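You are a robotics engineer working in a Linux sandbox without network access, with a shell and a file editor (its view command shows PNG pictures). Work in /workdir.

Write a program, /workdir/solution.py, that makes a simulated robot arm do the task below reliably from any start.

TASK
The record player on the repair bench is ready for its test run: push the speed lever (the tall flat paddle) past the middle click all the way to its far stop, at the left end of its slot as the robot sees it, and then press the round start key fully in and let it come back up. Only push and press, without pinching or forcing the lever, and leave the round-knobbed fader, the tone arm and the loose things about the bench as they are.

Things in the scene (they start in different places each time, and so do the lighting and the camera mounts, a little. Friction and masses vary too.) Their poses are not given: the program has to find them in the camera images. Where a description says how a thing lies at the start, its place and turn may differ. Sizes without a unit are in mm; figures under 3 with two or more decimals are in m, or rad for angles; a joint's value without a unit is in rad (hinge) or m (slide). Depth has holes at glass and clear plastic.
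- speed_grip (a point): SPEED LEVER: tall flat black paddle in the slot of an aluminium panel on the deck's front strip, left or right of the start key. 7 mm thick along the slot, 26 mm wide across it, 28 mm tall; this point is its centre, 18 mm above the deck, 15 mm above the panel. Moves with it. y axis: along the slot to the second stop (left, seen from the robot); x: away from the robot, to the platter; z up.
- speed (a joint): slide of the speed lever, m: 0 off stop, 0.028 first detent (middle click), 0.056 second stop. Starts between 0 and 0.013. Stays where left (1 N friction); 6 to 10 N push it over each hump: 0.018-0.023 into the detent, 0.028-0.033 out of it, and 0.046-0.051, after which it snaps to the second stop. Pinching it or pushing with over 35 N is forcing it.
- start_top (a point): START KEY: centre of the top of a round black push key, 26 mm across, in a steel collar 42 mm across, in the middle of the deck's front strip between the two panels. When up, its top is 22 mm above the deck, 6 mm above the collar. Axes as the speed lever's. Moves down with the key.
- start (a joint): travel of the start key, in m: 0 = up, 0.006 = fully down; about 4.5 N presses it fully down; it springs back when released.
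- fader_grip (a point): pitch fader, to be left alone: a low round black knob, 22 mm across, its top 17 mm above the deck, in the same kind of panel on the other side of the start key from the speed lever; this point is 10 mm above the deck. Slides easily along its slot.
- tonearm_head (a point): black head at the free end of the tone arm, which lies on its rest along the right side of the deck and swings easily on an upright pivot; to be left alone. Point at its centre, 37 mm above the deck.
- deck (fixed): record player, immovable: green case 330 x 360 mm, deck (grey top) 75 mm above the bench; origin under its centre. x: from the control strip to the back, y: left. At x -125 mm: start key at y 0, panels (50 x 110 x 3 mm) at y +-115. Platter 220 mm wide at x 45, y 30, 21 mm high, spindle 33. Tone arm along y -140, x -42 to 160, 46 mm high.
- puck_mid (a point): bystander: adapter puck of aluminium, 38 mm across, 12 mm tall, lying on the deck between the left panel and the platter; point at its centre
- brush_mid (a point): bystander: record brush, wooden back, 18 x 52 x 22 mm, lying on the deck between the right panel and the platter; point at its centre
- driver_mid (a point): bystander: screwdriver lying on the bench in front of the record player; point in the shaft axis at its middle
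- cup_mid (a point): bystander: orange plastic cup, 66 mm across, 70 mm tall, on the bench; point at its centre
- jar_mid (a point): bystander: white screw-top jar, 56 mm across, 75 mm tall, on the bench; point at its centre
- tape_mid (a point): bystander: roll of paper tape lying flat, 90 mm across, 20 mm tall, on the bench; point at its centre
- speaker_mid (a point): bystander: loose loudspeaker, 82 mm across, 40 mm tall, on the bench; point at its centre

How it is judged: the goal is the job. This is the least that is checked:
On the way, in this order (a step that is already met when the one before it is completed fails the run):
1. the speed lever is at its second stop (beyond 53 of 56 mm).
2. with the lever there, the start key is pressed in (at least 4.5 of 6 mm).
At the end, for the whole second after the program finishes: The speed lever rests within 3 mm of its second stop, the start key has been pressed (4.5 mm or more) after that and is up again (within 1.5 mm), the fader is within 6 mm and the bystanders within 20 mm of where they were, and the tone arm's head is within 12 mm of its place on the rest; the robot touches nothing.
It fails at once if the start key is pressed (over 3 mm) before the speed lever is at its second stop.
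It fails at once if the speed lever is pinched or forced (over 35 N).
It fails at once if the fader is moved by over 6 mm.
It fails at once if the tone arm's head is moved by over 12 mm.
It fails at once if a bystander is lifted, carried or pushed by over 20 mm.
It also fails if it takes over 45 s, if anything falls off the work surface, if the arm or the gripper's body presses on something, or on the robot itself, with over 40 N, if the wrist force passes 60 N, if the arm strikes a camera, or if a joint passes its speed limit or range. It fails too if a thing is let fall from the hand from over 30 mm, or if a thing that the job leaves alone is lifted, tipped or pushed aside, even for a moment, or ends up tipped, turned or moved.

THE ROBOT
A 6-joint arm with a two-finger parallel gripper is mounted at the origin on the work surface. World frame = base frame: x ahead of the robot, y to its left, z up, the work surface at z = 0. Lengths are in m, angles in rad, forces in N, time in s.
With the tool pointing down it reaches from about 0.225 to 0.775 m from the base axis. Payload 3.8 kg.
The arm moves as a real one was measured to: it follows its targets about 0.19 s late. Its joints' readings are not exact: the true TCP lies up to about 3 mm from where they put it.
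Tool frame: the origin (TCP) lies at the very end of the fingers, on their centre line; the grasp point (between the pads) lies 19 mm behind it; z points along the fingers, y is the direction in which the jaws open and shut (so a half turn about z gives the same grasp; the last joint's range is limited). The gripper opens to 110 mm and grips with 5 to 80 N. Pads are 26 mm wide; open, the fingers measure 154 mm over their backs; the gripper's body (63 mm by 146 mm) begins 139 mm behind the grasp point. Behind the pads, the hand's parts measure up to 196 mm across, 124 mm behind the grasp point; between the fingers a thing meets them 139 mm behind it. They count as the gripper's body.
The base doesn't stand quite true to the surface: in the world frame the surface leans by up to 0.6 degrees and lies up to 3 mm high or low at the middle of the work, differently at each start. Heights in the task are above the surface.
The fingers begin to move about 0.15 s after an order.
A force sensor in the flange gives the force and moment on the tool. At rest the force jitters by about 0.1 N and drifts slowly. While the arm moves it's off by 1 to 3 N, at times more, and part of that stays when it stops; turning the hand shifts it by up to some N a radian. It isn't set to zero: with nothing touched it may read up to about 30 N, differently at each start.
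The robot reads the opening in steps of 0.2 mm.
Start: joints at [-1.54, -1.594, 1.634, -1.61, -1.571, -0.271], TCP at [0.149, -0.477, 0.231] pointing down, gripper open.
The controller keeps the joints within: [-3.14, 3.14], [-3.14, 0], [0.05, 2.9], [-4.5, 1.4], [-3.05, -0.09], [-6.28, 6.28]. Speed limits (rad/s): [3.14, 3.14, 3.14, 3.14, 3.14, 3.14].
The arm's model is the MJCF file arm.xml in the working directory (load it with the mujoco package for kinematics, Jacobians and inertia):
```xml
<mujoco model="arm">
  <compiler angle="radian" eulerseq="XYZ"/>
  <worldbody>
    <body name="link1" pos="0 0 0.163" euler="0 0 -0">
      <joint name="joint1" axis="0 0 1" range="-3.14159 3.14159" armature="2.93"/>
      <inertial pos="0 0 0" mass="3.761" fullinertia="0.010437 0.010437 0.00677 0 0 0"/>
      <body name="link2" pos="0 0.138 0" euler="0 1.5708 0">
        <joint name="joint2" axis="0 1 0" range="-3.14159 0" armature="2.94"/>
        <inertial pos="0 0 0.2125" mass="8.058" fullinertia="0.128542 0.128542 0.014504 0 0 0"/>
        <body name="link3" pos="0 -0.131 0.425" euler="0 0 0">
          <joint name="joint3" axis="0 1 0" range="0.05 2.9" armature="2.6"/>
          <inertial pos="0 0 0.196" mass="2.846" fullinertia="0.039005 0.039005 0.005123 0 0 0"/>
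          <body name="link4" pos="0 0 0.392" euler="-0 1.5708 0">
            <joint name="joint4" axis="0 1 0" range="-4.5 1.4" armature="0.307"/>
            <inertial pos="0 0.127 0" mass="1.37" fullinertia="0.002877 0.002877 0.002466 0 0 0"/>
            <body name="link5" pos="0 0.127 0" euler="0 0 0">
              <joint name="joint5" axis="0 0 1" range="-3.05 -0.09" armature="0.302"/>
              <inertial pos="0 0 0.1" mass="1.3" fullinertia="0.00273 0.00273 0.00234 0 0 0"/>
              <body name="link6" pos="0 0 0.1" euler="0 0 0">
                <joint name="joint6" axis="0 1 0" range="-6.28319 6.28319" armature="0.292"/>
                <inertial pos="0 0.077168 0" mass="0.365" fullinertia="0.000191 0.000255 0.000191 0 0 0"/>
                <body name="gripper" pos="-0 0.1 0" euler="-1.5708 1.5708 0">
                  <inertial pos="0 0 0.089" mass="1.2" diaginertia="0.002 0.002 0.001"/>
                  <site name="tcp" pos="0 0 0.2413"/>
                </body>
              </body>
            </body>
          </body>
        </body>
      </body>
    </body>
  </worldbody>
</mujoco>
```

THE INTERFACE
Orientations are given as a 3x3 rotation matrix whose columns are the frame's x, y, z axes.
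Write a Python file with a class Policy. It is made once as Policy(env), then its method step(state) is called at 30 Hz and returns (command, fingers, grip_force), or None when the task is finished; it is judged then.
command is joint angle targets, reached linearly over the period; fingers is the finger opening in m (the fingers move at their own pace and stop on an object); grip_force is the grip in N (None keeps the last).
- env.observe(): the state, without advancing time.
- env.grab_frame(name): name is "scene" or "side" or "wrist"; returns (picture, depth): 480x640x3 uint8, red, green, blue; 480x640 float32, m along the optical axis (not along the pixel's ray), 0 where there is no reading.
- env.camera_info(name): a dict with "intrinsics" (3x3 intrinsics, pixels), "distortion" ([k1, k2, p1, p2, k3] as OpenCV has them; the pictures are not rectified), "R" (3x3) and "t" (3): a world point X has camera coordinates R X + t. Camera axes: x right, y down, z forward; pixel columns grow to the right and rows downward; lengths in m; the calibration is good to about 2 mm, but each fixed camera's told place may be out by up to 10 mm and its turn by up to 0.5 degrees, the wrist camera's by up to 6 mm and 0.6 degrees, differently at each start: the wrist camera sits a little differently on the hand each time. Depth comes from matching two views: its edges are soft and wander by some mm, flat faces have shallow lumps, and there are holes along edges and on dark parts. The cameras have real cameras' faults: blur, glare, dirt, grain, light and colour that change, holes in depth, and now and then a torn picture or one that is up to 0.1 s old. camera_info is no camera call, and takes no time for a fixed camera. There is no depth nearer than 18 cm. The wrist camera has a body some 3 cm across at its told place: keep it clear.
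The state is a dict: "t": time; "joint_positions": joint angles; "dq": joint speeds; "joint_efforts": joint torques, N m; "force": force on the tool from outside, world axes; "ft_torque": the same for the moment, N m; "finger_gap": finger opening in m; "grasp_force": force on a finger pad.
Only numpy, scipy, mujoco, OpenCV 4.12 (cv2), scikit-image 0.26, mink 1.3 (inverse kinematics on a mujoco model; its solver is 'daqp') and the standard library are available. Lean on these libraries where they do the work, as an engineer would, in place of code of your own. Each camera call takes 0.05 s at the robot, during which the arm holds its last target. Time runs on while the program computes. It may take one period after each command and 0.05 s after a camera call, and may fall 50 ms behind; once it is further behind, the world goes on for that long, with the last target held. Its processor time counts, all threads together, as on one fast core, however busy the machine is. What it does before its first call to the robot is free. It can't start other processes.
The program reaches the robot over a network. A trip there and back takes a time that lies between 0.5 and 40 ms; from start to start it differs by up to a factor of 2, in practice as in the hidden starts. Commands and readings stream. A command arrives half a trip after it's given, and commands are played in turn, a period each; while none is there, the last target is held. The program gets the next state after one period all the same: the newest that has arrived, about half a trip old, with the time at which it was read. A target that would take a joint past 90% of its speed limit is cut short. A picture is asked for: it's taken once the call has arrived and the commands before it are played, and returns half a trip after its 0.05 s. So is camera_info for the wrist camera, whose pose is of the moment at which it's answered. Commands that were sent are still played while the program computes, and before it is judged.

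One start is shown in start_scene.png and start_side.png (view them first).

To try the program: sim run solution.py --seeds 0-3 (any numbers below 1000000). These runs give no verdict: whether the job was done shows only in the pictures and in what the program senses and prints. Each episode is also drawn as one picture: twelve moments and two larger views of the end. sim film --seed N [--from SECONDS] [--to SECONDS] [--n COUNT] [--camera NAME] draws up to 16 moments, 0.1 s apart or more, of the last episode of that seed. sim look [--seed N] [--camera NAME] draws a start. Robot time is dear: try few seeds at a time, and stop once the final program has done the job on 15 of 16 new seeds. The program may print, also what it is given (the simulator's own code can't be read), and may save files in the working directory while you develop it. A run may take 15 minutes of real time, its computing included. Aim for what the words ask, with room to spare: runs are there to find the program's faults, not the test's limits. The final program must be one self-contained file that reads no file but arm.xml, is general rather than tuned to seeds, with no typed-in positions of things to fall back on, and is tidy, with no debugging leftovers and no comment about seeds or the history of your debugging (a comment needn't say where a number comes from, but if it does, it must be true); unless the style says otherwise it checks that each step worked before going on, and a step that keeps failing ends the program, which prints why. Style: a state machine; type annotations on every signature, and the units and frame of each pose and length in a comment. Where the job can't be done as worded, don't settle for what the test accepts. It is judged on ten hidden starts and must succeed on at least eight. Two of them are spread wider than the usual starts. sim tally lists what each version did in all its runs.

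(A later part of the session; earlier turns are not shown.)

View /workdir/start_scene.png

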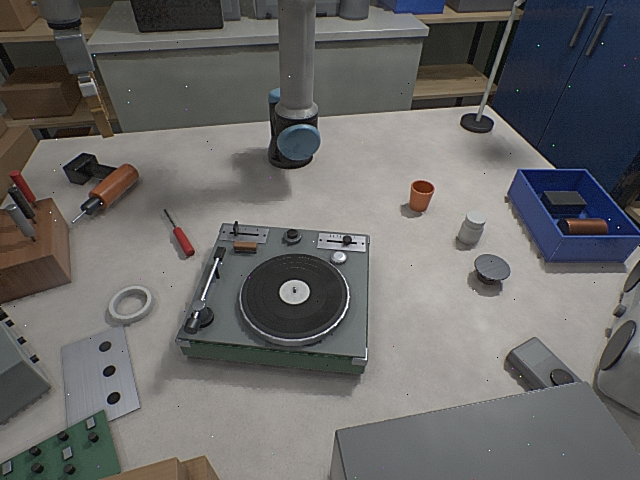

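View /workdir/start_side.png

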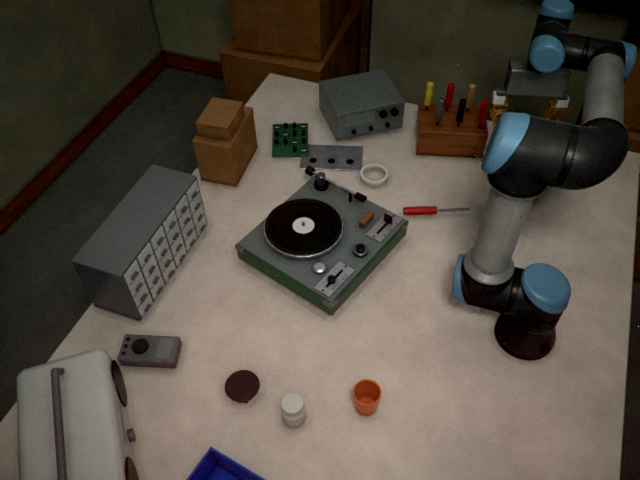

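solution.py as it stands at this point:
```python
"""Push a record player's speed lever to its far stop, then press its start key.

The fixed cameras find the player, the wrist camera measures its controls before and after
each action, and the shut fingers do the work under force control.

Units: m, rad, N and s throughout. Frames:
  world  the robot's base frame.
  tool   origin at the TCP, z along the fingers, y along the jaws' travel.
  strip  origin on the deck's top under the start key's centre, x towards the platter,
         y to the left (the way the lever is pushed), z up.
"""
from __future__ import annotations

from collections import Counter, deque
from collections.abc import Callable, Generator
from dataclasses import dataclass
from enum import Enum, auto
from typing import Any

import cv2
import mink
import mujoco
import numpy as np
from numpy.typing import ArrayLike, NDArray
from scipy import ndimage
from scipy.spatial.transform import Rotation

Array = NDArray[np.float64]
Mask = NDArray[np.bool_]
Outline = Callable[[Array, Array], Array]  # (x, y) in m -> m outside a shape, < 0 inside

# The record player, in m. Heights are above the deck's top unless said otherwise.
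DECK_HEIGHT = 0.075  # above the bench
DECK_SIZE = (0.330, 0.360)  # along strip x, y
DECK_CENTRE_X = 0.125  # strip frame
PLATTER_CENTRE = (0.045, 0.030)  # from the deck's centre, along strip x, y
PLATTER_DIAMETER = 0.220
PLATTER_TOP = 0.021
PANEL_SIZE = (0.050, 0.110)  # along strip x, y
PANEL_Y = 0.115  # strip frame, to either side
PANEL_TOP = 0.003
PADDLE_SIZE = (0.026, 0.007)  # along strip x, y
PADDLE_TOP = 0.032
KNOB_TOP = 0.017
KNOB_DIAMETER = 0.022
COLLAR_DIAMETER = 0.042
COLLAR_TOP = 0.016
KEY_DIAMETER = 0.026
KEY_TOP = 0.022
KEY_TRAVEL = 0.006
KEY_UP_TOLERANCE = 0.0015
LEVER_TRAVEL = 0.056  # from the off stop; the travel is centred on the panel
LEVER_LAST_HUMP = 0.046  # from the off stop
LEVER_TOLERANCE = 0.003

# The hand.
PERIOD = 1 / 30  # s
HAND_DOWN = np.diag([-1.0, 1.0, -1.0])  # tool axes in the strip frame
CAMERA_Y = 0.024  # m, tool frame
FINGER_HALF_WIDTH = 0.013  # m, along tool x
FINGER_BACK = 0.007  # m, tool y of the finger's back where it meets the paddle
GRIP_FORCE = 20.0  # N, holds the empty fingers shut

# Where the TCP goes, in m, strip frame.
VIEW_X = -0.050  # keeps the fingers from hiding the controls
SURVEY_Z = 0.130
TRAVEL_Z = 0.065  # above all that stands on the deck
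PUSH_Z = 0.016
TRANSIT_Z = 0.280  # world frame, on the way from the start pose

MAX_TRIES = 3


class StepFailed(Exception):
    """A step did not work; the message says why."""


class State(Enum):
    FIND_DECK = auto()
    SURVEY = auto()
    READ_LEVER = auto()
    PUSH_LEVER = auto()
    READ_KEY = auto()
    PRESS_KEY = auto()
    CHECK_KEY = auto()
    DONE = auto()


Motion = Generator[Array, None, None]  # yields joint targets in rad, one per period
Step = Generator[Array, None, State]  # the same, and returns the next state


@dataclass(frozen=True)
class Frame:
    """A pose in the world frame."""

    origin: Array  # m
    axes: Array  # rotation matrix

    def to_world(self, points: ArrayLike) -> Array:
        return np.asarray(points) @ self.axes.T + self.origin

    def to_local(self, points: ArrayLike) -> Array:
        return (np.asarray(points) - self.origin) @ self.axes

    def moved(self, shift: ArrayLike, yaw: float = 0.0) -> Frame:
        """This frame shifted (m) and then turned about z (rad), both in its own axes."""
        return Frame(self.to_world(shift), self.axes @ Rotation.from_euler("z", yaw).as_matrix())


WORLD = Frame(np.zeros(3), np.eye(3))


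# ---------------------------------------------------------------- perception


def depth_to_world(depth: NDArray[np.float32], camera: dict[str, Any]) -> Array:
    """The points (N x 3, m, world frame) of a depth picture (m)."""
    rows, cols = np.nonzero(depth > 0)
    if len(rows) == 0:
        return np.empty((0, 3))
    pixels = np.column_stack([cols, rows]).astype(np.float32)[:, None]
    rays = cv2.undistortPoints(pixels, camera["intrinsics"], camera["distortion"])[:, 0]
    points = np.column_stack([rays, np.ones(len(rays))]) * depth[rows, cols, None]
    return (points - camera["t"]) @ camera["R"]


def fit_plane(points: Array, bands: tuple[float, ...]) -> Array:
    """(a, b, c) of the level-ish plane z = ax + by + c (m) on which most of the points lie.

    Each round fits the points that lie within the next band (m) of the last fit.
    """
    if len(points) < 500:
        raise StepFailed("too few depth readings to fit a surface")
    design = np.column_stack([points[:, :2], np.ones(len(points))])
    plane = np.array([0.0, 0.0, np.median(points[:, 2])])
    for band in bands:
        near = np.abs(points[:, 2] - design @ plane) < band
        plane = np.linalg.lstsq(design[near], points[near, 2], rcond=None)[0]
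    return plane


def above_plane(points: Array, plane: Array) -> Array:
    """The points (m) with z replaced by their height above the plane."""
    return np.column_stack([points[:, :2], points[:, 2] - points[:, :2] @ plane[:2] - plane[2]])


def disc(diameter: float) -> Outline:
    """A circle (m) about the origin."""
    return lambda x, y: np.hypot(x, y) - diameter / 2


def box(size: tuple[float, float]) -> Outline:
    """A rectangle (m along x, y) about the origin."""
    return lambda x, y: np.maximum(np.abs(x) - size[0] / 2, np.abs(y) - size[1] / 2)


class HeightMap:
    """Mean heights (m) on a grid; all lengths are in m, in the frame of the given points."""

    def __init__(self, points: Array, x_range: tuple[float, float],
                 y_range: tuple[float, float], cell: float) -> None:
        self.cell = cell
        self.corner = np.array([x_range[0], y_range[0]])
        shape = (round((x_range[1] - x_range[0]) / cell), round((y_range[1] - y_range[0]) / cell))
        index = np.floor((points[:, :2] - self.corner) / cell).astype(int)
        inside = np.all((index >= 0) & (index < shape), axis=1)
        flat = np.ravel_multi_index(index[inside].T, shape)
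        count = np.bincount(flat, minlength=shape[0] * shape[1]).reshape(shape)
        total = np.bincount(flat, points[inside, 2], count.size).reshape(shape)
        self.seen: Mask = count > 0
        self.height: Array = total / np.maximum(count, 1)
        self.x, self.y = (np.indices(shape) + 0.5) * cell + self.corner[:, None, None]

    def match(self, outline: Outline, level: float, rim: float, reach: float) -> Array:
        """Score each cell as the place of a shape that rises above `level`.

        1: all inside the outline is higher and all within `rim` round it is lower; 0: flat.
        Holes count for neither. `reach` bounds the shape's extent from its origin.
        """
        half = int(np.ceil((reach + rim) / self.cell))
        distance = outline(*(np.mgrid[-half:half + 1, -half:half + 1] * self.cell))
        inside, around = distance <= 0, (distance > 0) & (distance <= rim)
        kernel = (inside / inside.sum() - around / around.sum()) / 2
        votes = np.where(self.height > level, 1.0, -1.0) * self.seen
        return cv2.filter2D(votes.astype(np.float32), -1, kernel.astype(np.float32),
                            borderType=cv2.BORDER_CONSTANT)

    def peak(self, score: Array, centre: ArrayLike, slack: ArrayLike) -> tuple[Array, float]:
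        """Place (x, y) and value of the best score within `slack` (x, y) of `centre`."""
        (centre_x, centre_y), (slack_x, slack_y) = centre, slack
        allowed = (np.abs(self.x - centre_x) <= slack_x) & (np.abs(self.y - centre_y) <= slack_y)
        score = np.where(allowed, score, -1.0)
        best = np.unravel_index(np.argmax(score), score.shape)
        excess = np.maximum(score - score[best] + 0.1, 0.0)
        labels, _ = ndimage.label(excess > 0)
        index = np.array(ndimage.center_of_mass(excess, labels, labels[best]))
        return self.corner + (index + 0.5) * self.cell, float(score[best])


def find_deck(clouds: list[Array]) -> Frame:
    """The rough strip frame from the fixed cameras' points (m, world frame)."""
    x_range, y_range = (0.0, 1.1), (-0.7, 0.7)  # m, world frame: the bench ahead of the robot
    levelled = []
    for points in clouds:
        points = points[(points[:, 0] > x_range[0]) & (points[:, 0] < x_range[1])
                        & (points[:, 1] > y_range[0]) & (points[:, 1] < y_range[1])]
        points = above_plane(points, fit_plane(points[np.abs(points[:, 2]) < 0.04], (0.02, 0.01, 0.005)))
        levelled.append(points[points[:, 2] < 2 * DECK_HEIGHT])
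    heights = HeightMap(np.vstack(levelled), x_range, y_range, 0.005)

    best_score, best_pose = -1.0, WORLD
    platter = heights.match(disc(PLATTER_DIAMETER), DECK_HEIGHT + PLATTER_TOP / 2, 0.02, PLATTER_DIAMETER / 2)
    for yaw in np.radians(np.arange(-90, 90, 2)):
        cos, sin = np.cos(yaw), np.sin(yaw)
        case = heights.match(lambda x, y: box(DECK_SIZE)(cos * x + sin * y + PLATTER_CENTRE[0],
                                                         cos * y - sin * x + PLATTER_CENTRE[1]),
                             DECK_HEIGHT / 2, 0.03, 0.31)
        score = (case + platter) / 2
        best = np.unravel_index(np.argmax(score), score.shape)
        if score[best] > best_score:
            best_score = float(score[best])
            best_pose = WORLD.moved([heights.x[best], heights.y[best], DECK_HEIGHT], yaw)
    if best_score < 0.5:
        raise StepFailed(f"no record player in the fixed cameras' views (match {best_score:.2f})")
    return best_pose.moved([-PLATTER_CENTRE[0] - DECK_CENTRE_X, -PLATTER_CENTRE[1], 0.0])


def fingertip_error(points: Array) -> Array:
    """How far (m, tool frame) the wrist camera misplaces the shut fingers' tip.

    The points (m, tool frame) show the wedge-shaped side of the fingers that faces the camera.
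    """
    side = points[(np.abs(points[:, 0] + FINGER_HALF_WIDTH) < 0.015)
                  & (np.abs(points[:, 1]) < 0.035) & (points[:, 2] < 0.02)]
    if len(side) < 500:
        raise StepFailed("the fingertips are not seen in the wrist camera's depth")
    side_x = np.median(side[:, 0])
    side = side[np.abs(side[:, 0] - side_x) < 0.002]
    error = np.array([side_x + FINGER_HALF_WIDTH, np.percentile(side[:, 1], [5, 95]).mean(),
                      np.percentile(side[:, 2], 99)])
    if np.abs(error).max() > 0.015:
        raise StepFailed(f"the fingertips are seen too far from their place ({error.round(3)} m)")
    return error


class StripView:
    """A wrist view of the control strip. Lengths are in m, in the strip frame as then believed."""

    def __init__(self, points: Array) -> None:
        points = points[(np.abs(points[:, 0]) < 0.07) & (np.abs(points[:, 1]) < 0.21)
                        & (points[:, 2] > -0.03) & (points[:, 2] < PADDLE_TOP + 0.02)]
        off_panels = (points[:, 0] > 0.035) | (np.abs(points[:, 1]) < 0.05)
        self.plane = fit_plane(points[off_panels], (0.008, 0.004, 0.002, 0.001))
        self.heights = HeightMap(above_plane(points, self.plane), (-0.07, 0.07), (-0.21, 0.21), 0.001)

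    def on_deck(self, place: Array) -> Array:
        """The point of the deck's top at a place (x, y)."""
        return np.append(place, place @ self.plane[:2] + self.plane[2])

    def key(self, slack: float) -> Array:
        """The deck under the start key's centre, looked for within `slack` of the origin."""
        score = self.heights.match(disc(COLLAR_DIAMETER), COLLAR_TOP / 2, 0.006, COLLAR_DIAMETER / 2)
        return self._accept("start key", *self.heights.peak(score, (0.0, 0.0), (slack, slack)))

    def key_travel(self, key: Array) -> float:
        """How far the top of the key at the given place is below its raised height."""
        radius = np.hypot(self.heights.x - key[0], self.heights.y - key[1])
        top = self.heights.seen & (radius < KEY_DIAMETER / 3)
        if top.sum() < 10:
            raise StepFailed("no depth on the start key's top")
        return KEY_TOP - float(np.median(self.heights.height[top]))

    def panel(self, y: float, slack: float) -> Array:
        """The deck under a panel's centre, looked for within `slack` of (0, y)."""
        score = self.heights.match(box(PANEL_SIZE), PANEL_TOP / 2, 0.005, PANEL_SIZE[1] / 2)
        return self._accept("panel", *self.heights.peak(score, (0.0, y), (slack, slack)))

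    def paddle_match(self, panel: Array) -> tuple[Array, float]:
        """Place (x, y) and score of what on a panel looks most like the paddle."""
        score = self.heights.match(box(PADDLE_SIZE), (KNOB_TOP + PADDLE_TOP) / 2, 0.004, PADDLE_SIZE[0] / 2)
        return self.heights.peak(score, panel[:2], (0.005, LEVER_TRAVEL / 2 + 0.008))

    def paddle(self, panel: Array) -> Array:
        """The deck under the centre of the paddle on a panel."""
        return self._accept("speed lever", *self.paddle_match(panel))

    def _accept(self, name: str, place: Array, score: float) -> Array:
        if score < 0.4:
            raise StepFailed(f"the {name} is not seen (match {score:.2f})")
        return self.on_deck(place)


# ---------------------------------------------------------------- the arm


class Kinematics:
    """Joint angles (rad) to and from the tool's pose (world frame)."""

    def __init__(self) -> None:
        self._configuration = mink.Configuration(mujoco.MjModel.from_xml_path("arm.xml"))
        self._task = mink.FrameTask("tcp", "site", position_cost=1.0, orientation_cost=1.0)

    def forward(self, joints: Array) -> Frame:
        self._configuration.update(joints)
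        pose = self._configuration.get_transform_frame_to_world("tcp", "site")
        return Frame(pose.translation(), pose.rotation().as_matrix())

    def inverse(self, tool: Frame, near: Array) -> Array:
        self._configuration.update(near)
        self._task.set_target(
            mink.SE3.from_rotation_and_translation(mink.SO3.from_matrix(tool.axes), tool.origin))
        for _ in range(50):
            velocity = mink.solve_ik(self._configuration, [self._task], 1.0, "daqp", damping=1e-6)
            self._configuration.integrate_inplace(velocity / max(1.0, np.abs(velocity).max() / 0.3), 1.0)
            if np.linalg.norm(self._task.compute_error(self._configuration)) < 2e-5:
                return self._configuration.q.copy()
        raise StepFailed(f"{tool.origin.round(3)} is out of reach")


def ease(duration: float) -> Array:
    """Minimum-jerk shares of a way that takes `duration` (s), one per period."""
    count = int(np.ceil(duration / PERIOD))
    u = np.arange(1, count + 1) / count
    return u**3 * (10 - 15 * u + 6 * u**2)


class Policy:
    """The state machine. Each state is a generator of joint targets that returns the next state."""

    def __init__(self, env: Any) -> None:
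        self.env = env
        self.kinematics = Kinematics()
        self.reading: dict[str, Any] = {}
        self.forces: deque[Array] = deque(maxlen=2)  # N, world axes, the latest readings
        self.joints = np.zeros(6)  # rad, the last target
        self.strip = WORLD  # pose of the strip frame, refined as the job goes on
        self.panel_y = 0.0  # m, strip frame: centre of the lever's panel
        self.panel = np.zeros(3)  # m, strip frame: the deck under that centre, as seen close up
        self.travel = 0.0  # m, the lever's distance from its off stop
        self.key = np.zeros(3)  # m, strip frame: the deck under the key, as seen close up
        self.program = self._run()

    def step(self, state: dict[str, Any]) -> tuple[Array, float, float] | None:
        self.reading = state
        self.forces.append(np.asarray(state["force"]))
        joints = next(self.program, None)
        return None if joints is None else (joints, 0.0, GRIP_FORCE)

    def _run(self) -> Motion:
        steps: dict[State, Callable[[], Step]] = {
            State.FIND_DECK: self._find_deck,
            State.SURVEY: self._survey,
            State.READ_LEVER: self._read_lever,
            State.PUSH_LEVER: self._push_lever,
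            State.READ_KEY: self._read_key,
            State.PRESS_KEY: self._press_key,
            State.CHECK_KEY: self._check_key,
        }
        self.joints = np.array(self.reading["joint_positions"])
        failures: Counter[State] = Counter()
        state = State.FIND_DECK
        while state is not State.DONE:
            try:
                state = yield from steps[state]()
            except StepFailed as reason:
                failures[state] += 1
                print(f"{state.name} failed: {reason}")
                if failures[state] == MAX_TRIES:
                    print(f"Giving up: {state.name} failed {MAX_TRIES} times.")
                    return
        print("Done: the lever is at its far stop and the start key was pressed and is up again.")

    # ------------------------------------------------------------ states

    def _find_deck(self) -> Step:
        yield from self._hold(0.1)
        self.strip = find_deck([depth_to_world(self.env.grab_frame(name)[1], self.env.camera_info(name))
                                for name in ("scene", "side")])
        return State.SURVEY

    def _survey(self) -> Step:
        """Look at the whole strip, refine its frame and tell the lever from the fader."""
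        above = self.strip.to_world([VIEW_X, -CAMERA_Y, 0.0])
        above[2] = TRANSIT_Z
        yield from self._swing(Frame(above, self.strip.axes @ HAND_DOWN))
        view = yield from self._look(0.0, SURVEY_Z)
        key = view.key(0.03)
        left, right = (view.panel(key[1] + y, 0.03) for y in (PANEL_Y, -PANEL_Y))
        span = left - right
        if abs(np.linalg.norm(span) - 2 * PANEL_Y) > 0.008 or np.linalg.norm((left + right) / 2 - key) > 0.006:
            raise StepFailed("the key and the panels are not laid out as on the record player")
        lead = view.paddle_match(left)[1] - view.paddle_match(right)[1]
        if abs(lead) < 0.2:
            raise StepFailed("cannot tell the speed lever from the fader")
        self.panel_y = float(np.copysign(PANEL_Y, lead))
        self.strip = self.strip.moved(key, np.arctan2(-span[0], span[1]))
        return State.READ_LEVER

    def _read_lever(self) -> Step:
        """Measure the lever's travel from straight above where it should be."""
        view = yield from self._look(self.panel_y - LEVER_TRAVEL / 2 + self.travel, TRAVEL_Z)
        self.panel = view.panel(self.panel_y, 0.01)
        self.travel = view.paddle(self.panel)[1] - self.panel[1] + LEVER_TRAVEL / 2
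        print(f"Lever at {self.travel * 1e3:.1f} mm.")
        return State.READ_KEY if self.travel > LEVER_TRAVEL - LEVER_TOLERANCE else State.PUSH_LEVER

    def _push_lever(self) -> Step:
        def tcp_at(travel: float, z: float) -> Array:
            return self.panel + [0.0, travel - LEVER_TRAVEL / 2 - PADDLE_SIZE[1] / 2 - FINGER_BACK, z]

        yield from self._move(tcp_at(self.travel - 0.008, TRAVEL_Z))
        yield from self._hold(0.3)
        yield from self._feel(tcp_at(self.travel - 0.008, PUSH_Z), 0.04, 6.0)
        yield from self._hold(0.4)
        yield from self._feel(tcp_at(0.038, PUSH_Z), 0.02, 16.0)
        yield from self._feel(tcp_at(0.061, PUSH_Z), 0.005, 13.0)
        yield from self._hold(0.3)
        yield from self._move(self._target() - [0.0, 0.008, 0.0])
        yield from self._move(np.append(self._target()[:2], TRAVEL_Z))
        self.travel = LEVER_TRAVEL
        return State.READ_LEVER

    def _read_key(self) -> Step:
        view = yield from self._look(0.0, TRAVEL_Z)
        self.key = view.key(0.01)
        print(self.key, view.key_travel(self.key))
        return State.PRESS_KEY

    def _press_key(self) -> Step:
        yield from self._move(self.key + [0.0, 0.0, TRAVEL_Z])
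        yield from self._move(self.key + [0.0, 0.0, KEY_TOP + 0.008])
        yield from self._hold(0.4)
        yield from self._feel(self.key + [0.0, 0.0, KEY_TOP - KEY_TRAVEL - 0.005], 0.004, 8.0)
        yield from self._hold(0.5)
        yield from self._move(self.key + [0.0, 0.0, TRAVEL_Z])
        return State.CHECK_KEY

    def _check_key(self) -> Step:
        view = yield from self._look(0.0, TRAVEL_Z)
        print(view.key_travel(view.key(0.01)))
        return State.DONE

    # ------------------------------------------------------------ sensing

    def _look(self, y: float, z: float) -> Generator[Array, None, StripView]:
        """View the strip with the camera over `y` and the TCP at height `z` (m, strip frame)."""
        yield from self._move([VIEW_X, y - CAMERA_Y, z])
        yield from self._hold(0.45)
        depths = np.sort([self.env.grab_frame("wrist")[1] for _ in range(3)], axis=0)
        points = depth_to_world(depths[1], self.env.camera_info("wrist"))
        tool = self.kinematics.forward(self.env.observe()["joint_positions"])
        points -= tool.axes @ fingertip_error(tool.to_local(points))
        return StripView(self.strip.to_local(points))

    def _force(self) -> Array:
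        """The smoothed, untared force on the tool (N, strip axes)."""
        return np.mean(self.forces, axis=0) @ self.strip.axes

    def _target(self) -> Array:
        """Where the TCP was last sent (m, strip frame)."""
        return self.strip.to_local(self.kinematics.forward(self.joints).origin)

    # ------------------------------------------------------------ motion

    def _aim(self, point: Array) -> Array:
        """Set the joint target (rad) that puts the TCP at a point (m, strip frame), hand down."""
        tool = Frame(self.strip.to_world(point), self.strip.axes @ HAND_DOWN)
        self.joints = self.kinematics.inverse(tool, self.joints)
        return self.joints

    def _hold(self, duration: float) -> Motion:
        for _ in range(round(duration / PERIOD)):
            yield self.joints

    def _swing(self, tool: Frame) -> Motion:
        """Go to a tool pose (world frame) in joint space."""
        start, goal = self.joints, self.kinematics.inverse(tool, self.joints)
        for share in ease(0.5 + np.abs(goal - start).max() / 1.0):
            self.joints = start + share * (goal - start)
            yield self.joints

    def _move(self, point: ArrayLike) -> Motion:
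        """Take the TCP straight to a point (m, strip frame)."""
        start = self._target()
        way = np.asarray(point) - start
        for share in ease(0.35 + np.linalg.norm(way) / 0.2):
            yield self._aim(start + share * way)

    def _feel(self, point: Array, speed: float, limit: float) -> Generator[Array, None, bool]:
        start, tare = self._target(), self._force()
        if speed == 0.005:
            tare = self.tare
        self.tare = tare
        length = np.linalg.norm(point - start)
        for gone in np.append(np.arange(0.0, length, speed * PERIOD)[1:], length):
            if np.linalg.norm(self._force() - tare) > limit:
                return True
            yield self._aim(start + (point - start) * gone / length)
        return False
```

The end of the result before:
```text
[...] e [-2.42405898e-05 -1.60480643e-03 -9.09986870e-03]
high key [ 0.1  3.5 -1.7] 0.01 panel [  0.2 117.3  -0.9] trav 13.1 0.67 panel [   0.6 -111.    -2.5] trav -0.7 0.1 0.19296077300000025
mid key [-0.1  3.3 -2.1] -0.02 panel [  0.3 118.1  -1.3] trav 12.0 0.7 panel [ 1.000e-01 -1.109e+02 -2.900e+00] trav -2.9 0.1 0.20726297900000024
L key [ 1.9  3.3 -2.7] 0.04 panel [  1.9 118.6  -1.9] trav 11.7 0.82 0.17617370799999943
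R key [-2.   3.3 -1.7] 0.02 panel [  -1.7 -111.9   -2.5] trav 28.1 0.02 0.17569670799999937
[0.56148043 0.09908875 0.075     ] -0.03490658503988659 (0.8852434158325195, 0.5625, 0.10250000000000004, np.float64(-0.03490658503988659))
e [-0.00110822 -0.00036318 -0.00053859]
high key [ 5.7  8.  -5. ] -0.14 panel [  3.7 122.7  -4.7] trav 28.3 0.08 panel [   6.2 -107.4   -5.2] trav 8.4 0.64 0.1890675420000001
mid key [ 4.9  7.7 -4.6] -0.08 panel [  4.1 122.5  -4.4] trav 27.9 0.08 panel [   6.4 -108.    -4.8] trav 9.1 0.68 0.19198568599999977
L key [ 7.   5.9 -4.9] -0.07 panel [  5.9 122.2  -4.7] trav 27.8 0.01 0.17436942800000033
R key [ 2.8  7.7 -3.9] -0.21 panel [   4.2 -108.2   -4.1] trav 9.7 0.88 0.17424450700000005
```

```bash
cd /workdir; cat > dev/wrap.py <<'E'

import pickle as _pk
_Base=Policy
class _Env:
    def __init__(s,env,log): s.e=env;s.log=log
    def observe(s): return s.e.observe()
    def camera_info(s,n):
        c=s.e.camera_info(n);s.log['cam'].append((n,c));return c
    def grab_frame(s,n):
        f=s.e.grab_frame(n);s.log['frames'].append((n,f));return f
class Policy(_Base):
    def __init__(s,env):
        s.log={'cam':[],'frames':[],'tr':[]}
        super().__init__(_Env(env,s.log))
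    def step(s,st):
        out=super().step(st)
        s.log['tr'].append((st,s.joints.copy(),s.panel.copy(),s.key.copy()))
        if out is None:
            s.log['strip']=(s.strip.origin,s.strip.axes)
            n='/workdir/data/run_%.3f_%.3f.pkl'%tuple(s.strip.origin[:2]);print(n)
            _pk.dump(s.log,open(n,'wb'))
        return out
E
cat > dev/plot.py <<'E'
import sys;sys.path.insert(0,'/workdir')
from solution import *
import pickle
K=Kinematics()
def load(f):
    L=pickle.load(open(f,'rb'));S=Frame(*L['strip'])
    t=np.array([r[0]['t'] for r in L['tr']])
    P=np.array([S.to_local(K.forward(r[0]['joint_positions']).origin) for r in L['tr']])
    C=np.array([S.to_local(K.forward(r[1]).origin) for r in L['tr']])
    F=np.array([r[0]['force'] for r in L['tr']])@S.axes
    return L,t,P,C,F,np.array([r[2] for r in L['tr']]),np.array([r[3] for r in L['tr']])
def panel(x,Ys,xr,yr,xs,ys,title):
    W,H=640,330;I=np.full((H,W,3),255,np.uint8)
    fx=lambda v:(np.asarray(v)-xr[0])/(xr[1]-xr[0])*W;fy=lambda v:H-(np.asarray(v)-yr[0])/(yr[1]-yr[0])*H
    for g in np.arange(np.ceil(xr[0]/xs)*xs,xr[1],xs):cv2.line(I,(int(fx(g)),0),(int(fx(g)),H),(220,220,220));cv2.putText(I,'%g'%g,(int(fx(g)),H-4),0,.35,(0,0,0))
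    for g in np.arange(np.ceil(yr[0]/ys)*ys,yr[1],ys):cv2.line(I,(0,int(fy(g))),(W,int(fy(g))),(220,220,220));cv2.putText(I,'%g'%g,(2,int(fy(g))),0,.35,(0,0,0))
    for y,c in zip(Ys,[(0,0,255),(0,150,0),(255,0,0),(0,0,0)]):cv2.polylines(I,[np.c_[fx(x),fy(y)].astype(np.int32)],False,c,1,cv2.LINE_AA)
    cv2.putText(I,title,(40,14),0,.45,(0,0,0));return I
if __name__=='__main__':
  rows=[]
  for f in sys.argv[1:]:
    L,t,P,C,F,pn,ky=load(f)
    a=(abs(P[:,1])>.04)&(P[:,2]-pn[:,2]<.03)&(t>4)&(abs(P[:,0])<.02)
    b=(abs(P[:,1])<.02)&(P[:,2]-ky[:,2]<.034)&(t>4)&(abs(P[:,0])<.02)
    tr=(P[:,1]-pn[:,1]+.028+.0035+FINGER_BACK)*1e3
    Fa=-(F[a]-F[a][0]);Fb=F[b]-F[b][0]
    rows.append(np.hstack([panel(tr[a],Fa.T,(-10,65),(-6,25),5,5,f+' push: F vs travel'),
      panel(t[a],[*Fa.T,tr[a]/3],(t[a][0],t[a][-1]),(-6,25),1,5,'vs t'),
      panel((P[b,2]-ky[b,2])*1e3,Fb.T,(10,34),(-6,25),2,5,'key F vs z')]))
  cv2.imwrite('m.png',np.vstack(rows))
E
cat solution.py dev/wrap.py > dev/logged.py; sim run dev/logged.py --seeds 6; python dev/plot.py data/run_*
```

View /workdir/m.png

```text
seed 6: stopped at 45.00 s: out of time (45.0 s, 0.98 s of it while the program computed)
  peaks (forces smoothed over 0.04 s; joint_speed as a share of its limit): {'wrist_N': 16.89, 'joint_speed': 0.36}
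  printed:
    Lever at 11.7 mm.
    Lever at 47.3 mm.
    Lever at 46.8 mm.
    Lever at 47.1 mm.
    Lever at 47.2 mm.
    Lever at 47.1 mm.
seed 6 drawn, picture: /workdir/pics/film_6_6.png
1 run
Traceback (most recent call last):
  File "/workdir/dev/plot.py", line 22, in <module>
    L,t,P,C,F,pn,ky=load(f)
                    ~~~~^^^
  File "/workdir/dev/plot.py", line 6, in load
    L=pickle.load(open(f,'rb'));S=Frame(*L['strip'])
                  ~~~~^^^^^^^^
FileNotFoundError: [Errno 2] No such file or directory: 'data/run_*'
```

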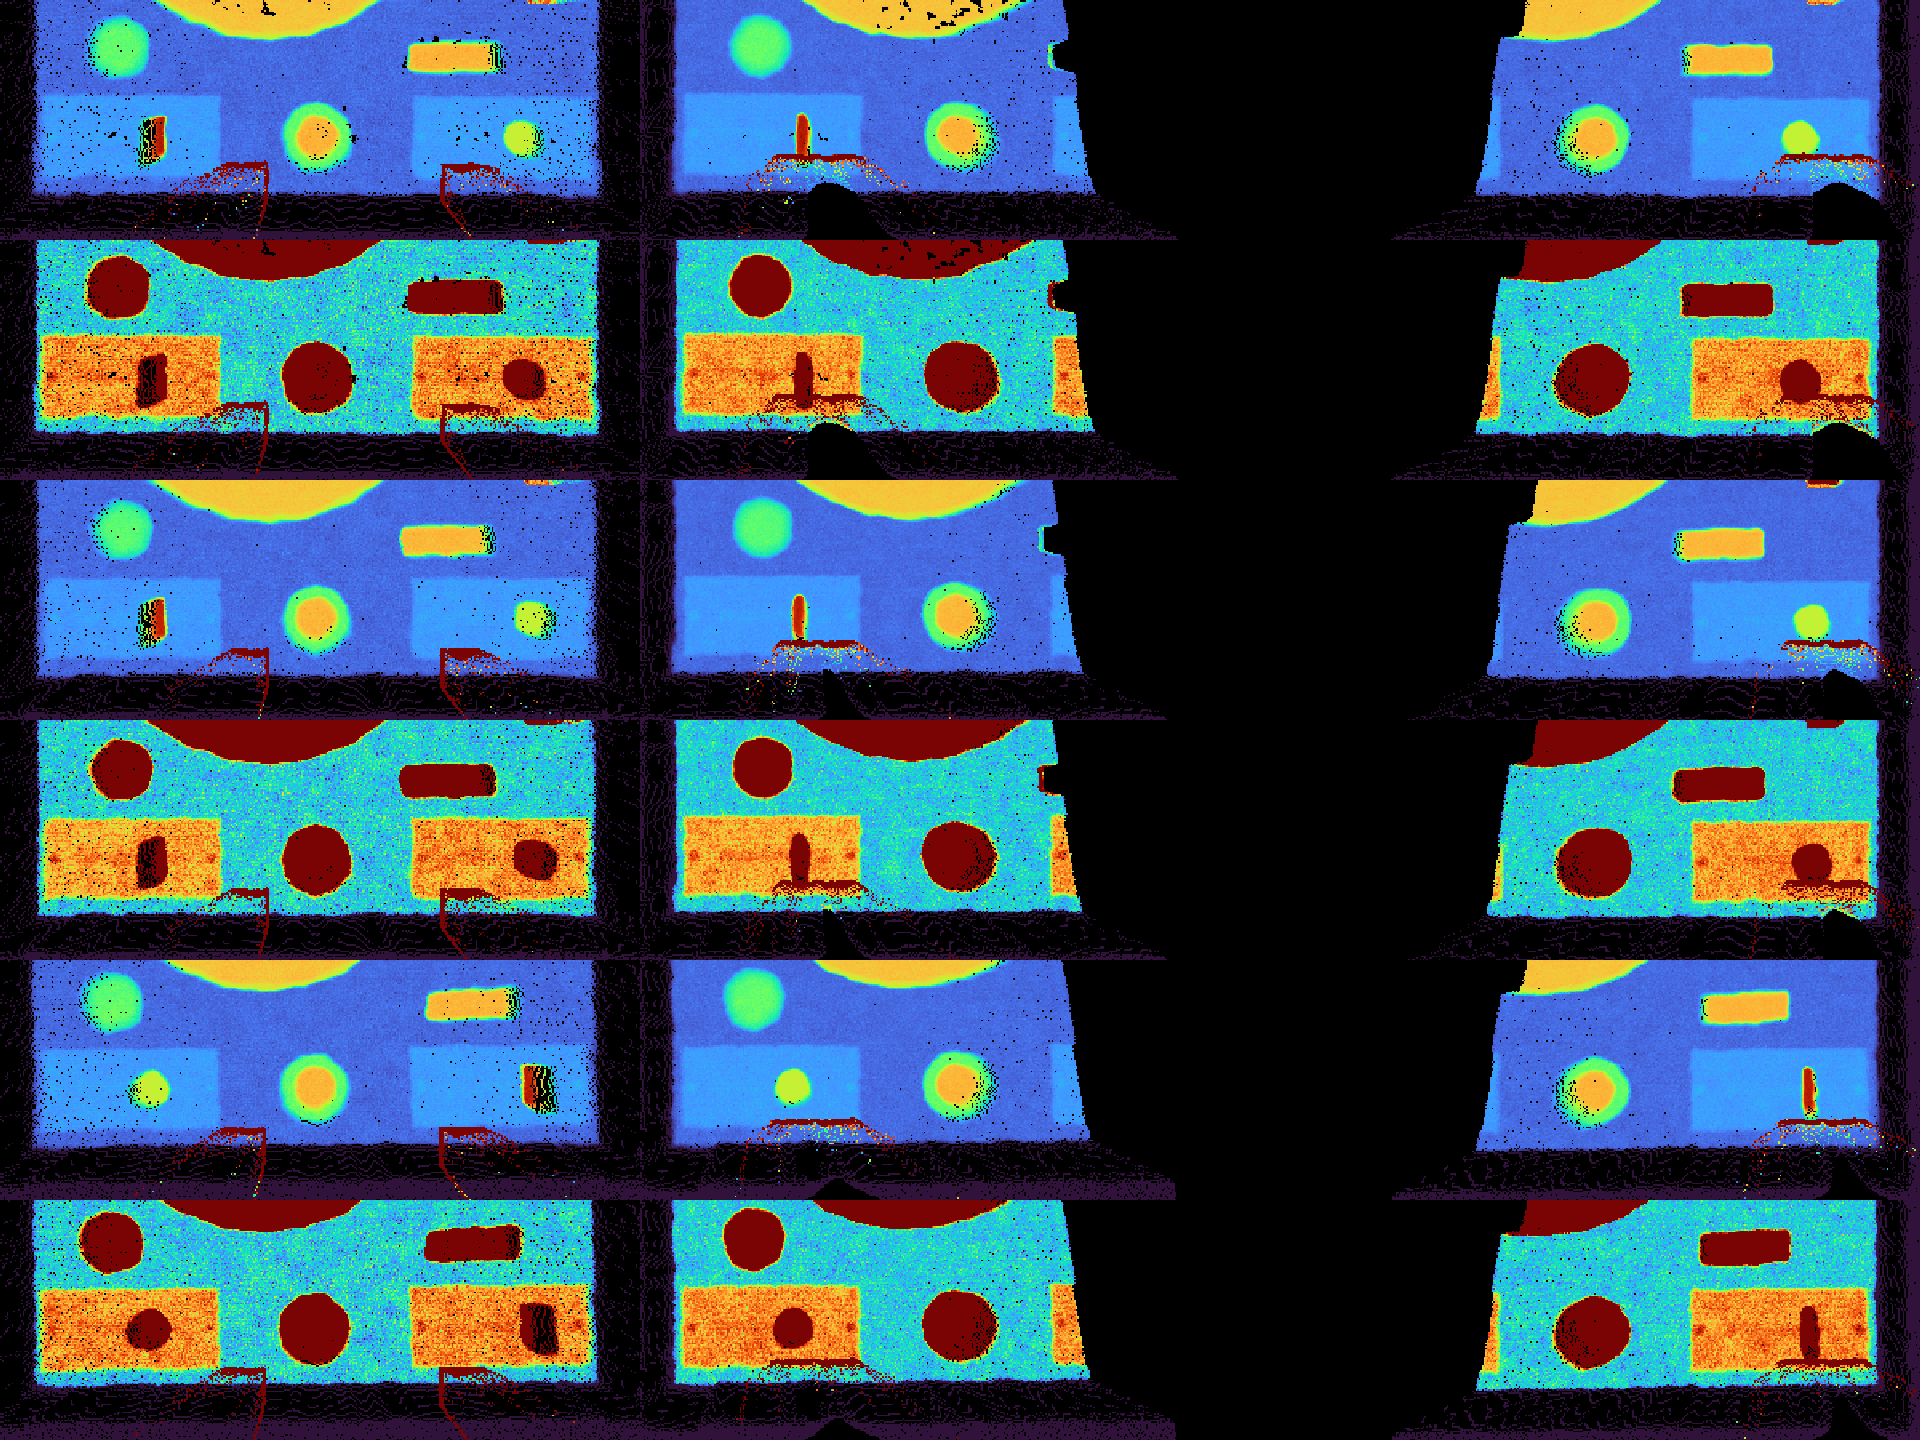

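```bash
cd /workdir; sed -i 's/        out=super().step(st)/        out=super().step(st) if st["t"]<globals().get("TMAX",43) else None/' dev/wrap.py
sed 's/0.005, 13.0)/0.005, 19.0)/; s/0.02, 16.0)/0.02, 20.0)/' solution.py > dev/logged.py; echo "TMAX=27" >> dev/logged.py; cat dev/wrap.py >> dev/logged.py;  sim run dev/logged.py --seeds 6; python dev/plot.py data/run_*
```

View /workdir/m.png

```text
seed 6: ran (24.91 s, 0.87 s of it while the program computed)
  peaks (forces smoothed over 0.04 s; joint_speed as a share of its limit): {'wrist_N': 21.96, 'joint_speed': 0.36}
  printed:
    Lever at 11.8 mm.
    Lever at 54.8 mm.
    [-3.11972347e-04  3.73087991e-05  1.53035339e-03] 2.2725835734163646e-06
    4.372065759355309e-06
    Done: the lever is at its far stop and the start key was pressed and is up again.
    /workdir/data/run_0.437_-0.096.pkl
seed 6 drawn, picture: /workdir/pics/film_7_6.png
1 run
```

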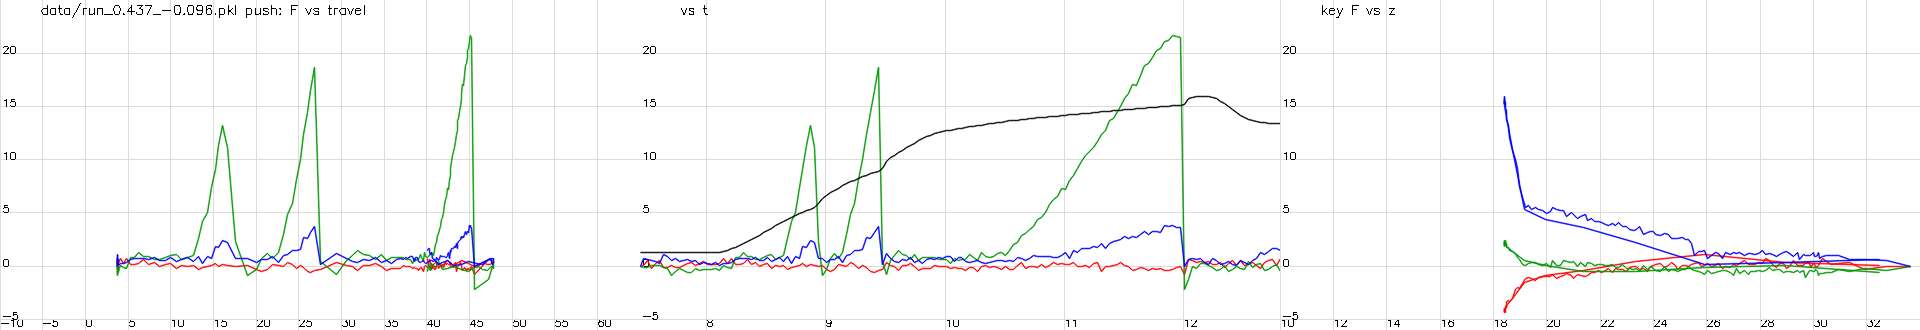

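```bash
cd /workdir; sim film --seed 6 --from 7.8 --to 12.3 --n 12 --camera wrist; cat > dev/t3.py <<'E'
from plot import *
L,t,P,C,F,pn,ky=load(sys.argv[1]);S=Frame(*L['strip'])
T=np.array([r[0]['ft_torque'] for r in L['tr']])@S.axes
i0=np.searchsorted(t,7.9)
np.set_printoptions(precision=2,suppress=True,linewidth=200)
for i in range(i0,np.searchsorted(t,12.3)):
    s=L['tr'][i][0];f=F[i]-F[i0];m=T[i]-T[i0]
    if abs(f[1])>2: print('%.2f'%t[i],(P[i]-pn[i])*1e3,(C[i]-pn[i])*1e3,f,m,'arm %.3f'%(m[0]/f[1]),s['finger_gap'],round(s['grasp_force'],1))
E
python dev/t3.py data/run_0.437_-0.096.pkl
```

```text
picture: /workdir/pics/part_0_6.png
8.68 [  0.02 -25.23  16.06] [ -0.   -20.03  16.  ] [ 0.34 -2.79 -0.4 ] [-0.9  -0.08  0.  ] arm 0.322 0.000456 1.2
8.71 [  0.06 -24.73  16.1 ] [ -0.   -19.36  16.  ] [ 0.19 -4.39  0.27] [-1.42 -0.07  0.  ] arm 0.325 0.000456 2.0
8.74 [  0.09 -24.24  16.16] [ -0.  -18.7  16. ] [ 0.04 -5.23 -0.38] [-1.81 -0.07  0.  ] arm 0.345 0.000456 2.5
8.78 [  0.07 -23.75  16.14] [ -0.   -18.03  16.  ] [-0.06 -7.66 -0.26] [-2.39 -0.07  0.  ] arm 0.312 0.000456 3.3
8.81 [  0.06 -23.26  16.15] [ -0.   -17.36  16.  ] [-0.24 -9.28 -1.32] [-3.03 -0.07  0.01] arm 0.326 0.000456 4.2
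8.84 [  0.1  -22.87  16.22] [ -0.  -16.7  16. ] [  0.02 -11.55  -1.3 ] [-3.68 -0.08  0.  ] arm 0.319 0.000456 5.1
8.88 [  0.09 -22.45  16.25] [ -0.   -16.03  16.  ] [ -0.15 -13.43  -1.94] [-4.37 -0.09  0.01] arm 0.325 0.000456 6.1
8.91 [  0.07 -21.89  16.23] [ -0.   -15.36  16.  ] [ -0.04 -11.38  -1.73] [-3.54 -0.1   0.  ] arm 0.311 0.000456 5.0
8.94 [  0.07 -20.86  16.18] [ -0.  -14.7  16. ] [ 0.11 -2.59 -0.22] [-0.72 -0.06 -0.  ] arm 0.279 0.000456 1.1
9.18 [  0.05 -15.3   16.05] [ -0.   -10.03  16.  ] [ 0.04 -3.23 -0.48] [-0.94 -0.05  0.01] arm 0.290 0.000456 1.3
9.21 [  0.03 -14.76  16.07] [-0.   -9.36 16.  ] [-0.28 -5.09 -0.61] [-1.52 -0.01 -0.01] arm 0.298 0.000456 2.1
9.24 [  0.05 -14.23  16.12] [-0.  -8.7 16. ] [-0.16 -6.16 -0.99] [-1.9  -0.03 -0.01] arm 0.308 0.000456 2.6
9.28 [  0.03 -13.73  16.09] [-0.   -8.03 16.  ] [ 0.22 -8.39 -0.96] [-2.54 -0.03 -0.01] arm 0.303 0.000456 3.5
9.31 [  0.07 -13.32  16.17] [-0.   -7.36 16.  ] [ -0.06 -10.29  -1.02] [-3.2  -0.02 -0.01] arm 0.311 0.000456 4.4
9.34 [  0.08 -12.92  16.21] [-0.  -6.7 16. ] [  0.15 -12.57  -2.22] [-3.88 -0.02 -0.  ] arm 0.309 0.000456 5.4
9.38 [  0.07 -12.51  16.25] [-0.   -6.03 16.  ] [  0.56 -14.7   -2.1 ] [-4.57 -0.04 -0.  ] arm 0.311 0.000456 6.3
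9.41 [  0.07 -12.07  16.26] [-0.   -5.36 16.  ] [  0.67 -16.74  -2.69] [-5.29 -0.06 -0.  ] arm 0.316 0.000456 7.3
9.44 [  0.05 -11.69  16.26] [-0.  -4.7 16. ] [  0.46 -18.91  -3.23] [-5.99 -0.07 -0.01] arm 0.316 0.000456 8.3
10.57 [ 0.09  2.51 16.08] [-0.  4. 16.] [ 0.36 -2.31  0.09] [-0.7  -0.15 -0.  ] arm 0.302 0.000456 0.9
10.61 [ 0.07  2.68 16.07] [-0.    4.17 16.  ] [-0.06 -2.45 -0.29] [-0.74 -0.15 -0.  ] arm 0.304 0.000456 1.0
10.64 [ 0.08  2.77 16.08] [-0.    4.33 16.  ] [-0.28 -3.09 -0.22] [-0.86 -0.16 -0.  ] arm 0.280 0.000456 1.2
10.68 [ 0.08  2.92 16.09] [-0.   4.5 16. ] [ 0.22 -3.26 -0.03] [-0.99 -0.17  0.  ] arm 0.303 0.000456 1.3
10.71 [ 0.11  3.03 16.1 ] [-0.    4.67 16.  ] [ 0.08 -3.69 -0.21] [-1.12 -0.15  0.  ] arm 0.304 0.000456 1.5
10.74 [ 0.1   3.15 16.1 ] [-0.    4.83 16.  ] [ 0.08 -3.91 -0.48] [-1.25 -0.13  0.01] arm 0.320 0.000456 1.7
10.78 [ 0.08  3.27 16.09] [-0.  5. 16.] [ 0.18 -4.6  -0.43] [-1.4  -0.12  0.01] arm 0.304 0.000456 1.9
10.81 [ 0.11  3.4  16.13] [-0.    5.17 16.  ] [-0.15 -4.81 -0.41] [-1.54 -0.13  0.  ] arm 0.321 0.000456 2.1
10.84 [ 0.09  3.46 16.13] [-0.    5.33 16.  ] [ 0.17 -5.26 -0.4 ] [-1.7  -0.13  0.01] arm 0.323 0.000456 2.3
10.88 [ 0.11  3.6  16.15] [-0.   5.5 16. ] [-0.01 -6.04 -0.39] [-1.84 -0.12  0.01] arm 0.304 0.000456 2.5
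10.91 [ 0.08  3.72 16.13] [-0.    5.67 16.  ] [-0.35 -6.47 -0.35] [-2.   -0.11  0.01] arm 0.308 0.000456 2.7
10.94 [ 0.11  3.79 16.17] [-0.    5.83 16.  ] [-0.15 -6.76 -0.28] [-2.16 -0.11  0.01] arm 0.319 0.000456 3.0
10.97 [ 0.1   3.92 16.16] [-0.  6. 16.] [-0.19 -7.48 -0.51] [-2.32 -0.11  0.01] arm 0.310 0.000456 3.2
11.01 [ 0.1   4.03 16.17] [-0.    6.17 16.  ] [-0.12 -7.47 -0.79] [-2.48 -0.11  0.01] arm 0.332 0.000456 3.4
11.04 [ 0.09  4.15 16.16] [-0.    6.33 16.  ] [-0.1  -8.24 -0.22] [-2.65 -0.11 -0.  ] arm 0.321 0.000456 3.6
11.07 [ 0.06  4.25 16.16] [-0.   6.5 16. ] [-0.32 -8.76 -0.99] [-2.81 -0.12  0.01] arm 0.321 0.000456 3.8
11.11 [ 0.12  4.33 16.17] [-0.    6.67 16.  ] [ 0.1  -9.37 -0.79] [-2.98 -0.12  0.01] arm 0.318 0.000456 4.1
11.14 [ 0.12  4.44 16.2 ] [-0.    6.83 16.  ] [  0.11 -10.03  -1.21] [-3.15 -0.13  0.  ] arm 0.314 0.000456 4.3
11.18 [ 0.12  4.52 16.2 ] [-0.  7. 16.] [ -0.03 -10.66  -1.15] [-3.33 -0.14  0.01] arm 0.312 0.000456 4.5
11.21 [ 0.09  4.65 16.19] [-0.    7.17 16.  ] [  0.16 -11.05  -1.16] [-3.49 -0.13  0.  ] arm 0.316 0.000456 4.8
11.24 [ 0.09  4.75 16.2 ] [-0.    7.33 16.  ] [ -0.22 -11.41  -1.34] [-3.64 -0.11  0.01] arm 0.319 0.000456 5.1
11.28 [ 0.13  4.84 16.23] [-0.   7.5 16. ] [ -0.27 -11.9   -1.3 ] [-3.82 -0.11 -0.  ] arm 0.321 0.000456 5.3
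11.31 [ 0.1   4.97 16.2 ] [-0.    7.67 16.  ] [  0.56 -12.59  -1.65] [-4.   -0.11 -0.  ] arm 0.318 0.000456 5.5
11.34 [ 0.08  5.07 16.2 ] [-0.    7.83 16.  ] [  0.06 -12.98  -1.14] [-4.17 -0.12 -0.  ] arm 0.321 0.000456 5.8
11.38 [ 0.11  5.13 16.24] [-0.  8. 16.] [  0.04 -13.91  -1.63] [-4.36 -0.12  0.  ] arm 0.313 0.000456 6.0
11.41 [ 0.09  5.26 16.23] [-0.    8.17 16.  ] [ -0.06 -14.08  -1.81] [-4.53 -0.12  0.01] arm 0.322 0.000456 6.3
11.44 [ 0.09  5.39 16.21] [-0.    8.33 16.  ] [ -0.08 -14.79  -1.95] [-4.71 -0.13  0.01] arm 0.319 0.000456 6.5
11.47 [ 0.07  5.49 16.23] [-0.   8.5 16. ] [ -0.28 -15.23  -2.02] [-4.89 -0.13  0.01] arm 0.321 0.000456 6.8
11.51 [ 0.09  5.56 16.26] [-0.    8.67 16.  ] [ -0.01 -15.97  -2.28] [-5.08 -0.13  0.  ] arm 0.318 0.000456 7.0
11.54 [ 0.1   5.64 16.27] [-0.    8.83 16.  ] [  0.09 -16.45  -2.15] [-5.26 -0.15  0.  ] arm 0.320 0.000456 7.2
11.57 [ 0.12  5.73 16.28] [-0.  9. 16.] [  0.43 -17.33  -2.26] [-5.43 -0.13 -0.  ] arm 0.314 0.000456 7.5
11.61 [ 0.12  5.8  16.3 ] [-0.    9.17 16.  ] [  0.38 -17.21  -2.21] [-5.61 -0.12  0.  ] arm 0.326 0.000456 7.8
11.64 [ 0.08  5.92 16.25] [-0.    9.33 16.  ] [  0.13 -18.17  -2.47] [-5.79 -0.12  0.  ] arm 0.319 0.000456 8.1
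11.68 [ 0.11  6.03 16.29] [-0.   9.5 16. ] [  0.22 -19.05  -2.76] [-5.98 -0.14  0.  ] arm 0.314 0.000456 8.3
11.71 [ 0.12  6.12 16.29] [-0.   9.5 16. ] [  0.45 -19.31  -2.45] [-6.17 -0.14  0.01] arm 0.320 0.000456 8.6
11.74 [ 0.11  6.24 16.29] [-0.   9.5 16. ] [  0.26 -19.81  -2.74] [-6.35 -0.15  0.01] arm 0.321 0.000456 8.8
11.78 [ 0.11  6.33 16.32] [-0.   9.5 16. ] [  0.32 -20.45  -2.77] [-6.53 -0.15  0.01] arm 0.319 0.000456 9.1
11.81 [ 0.09  6.44 16.3 ] [-0.   9.5 16. ] [  0.29 -20.71  -2.66] [-6.68 -0.15  0.  ] arm 0.322 0.000456 9.3
11.84 [ 0.11  6.49 16.32] [-0.   9.5 16. ] [  0.42 -21.33  -3.33] [-6.82 -0.15  0.01] arm 0.320 0.000456 9.5
11.88 [ 0.08  6.57 16.29] [-0.   9.5 16. ] [  0.42 -21.45  -3.21] [-6.91 -0.15  0.01] arm 0.322 0.000456 9.6
11.91 [ 0.1   6.66 16.3 ] [-0.   9.5 16. ] [  0.35 -21.87  -3.3 ] [-6.97 -0.14  0.02] arm 0.319 0.000456 9.7
11.94 [ 0.09  6.68 16.3 ] [-0.   9.5 16. ] [  0.12 -21.84  -3.12] [-7.02 -0.16  0.01] arm 0.321 0.000456 9.7
11.97 [ 0.1   6.71 16.3 ] [-0.   9.5 16. ] [  0.04 -21.71  -3.18] [-7.04 -0.15  0.  ] arm 0.324 0.000456 9.8
```

View /workdir/pics/part_0_6.png

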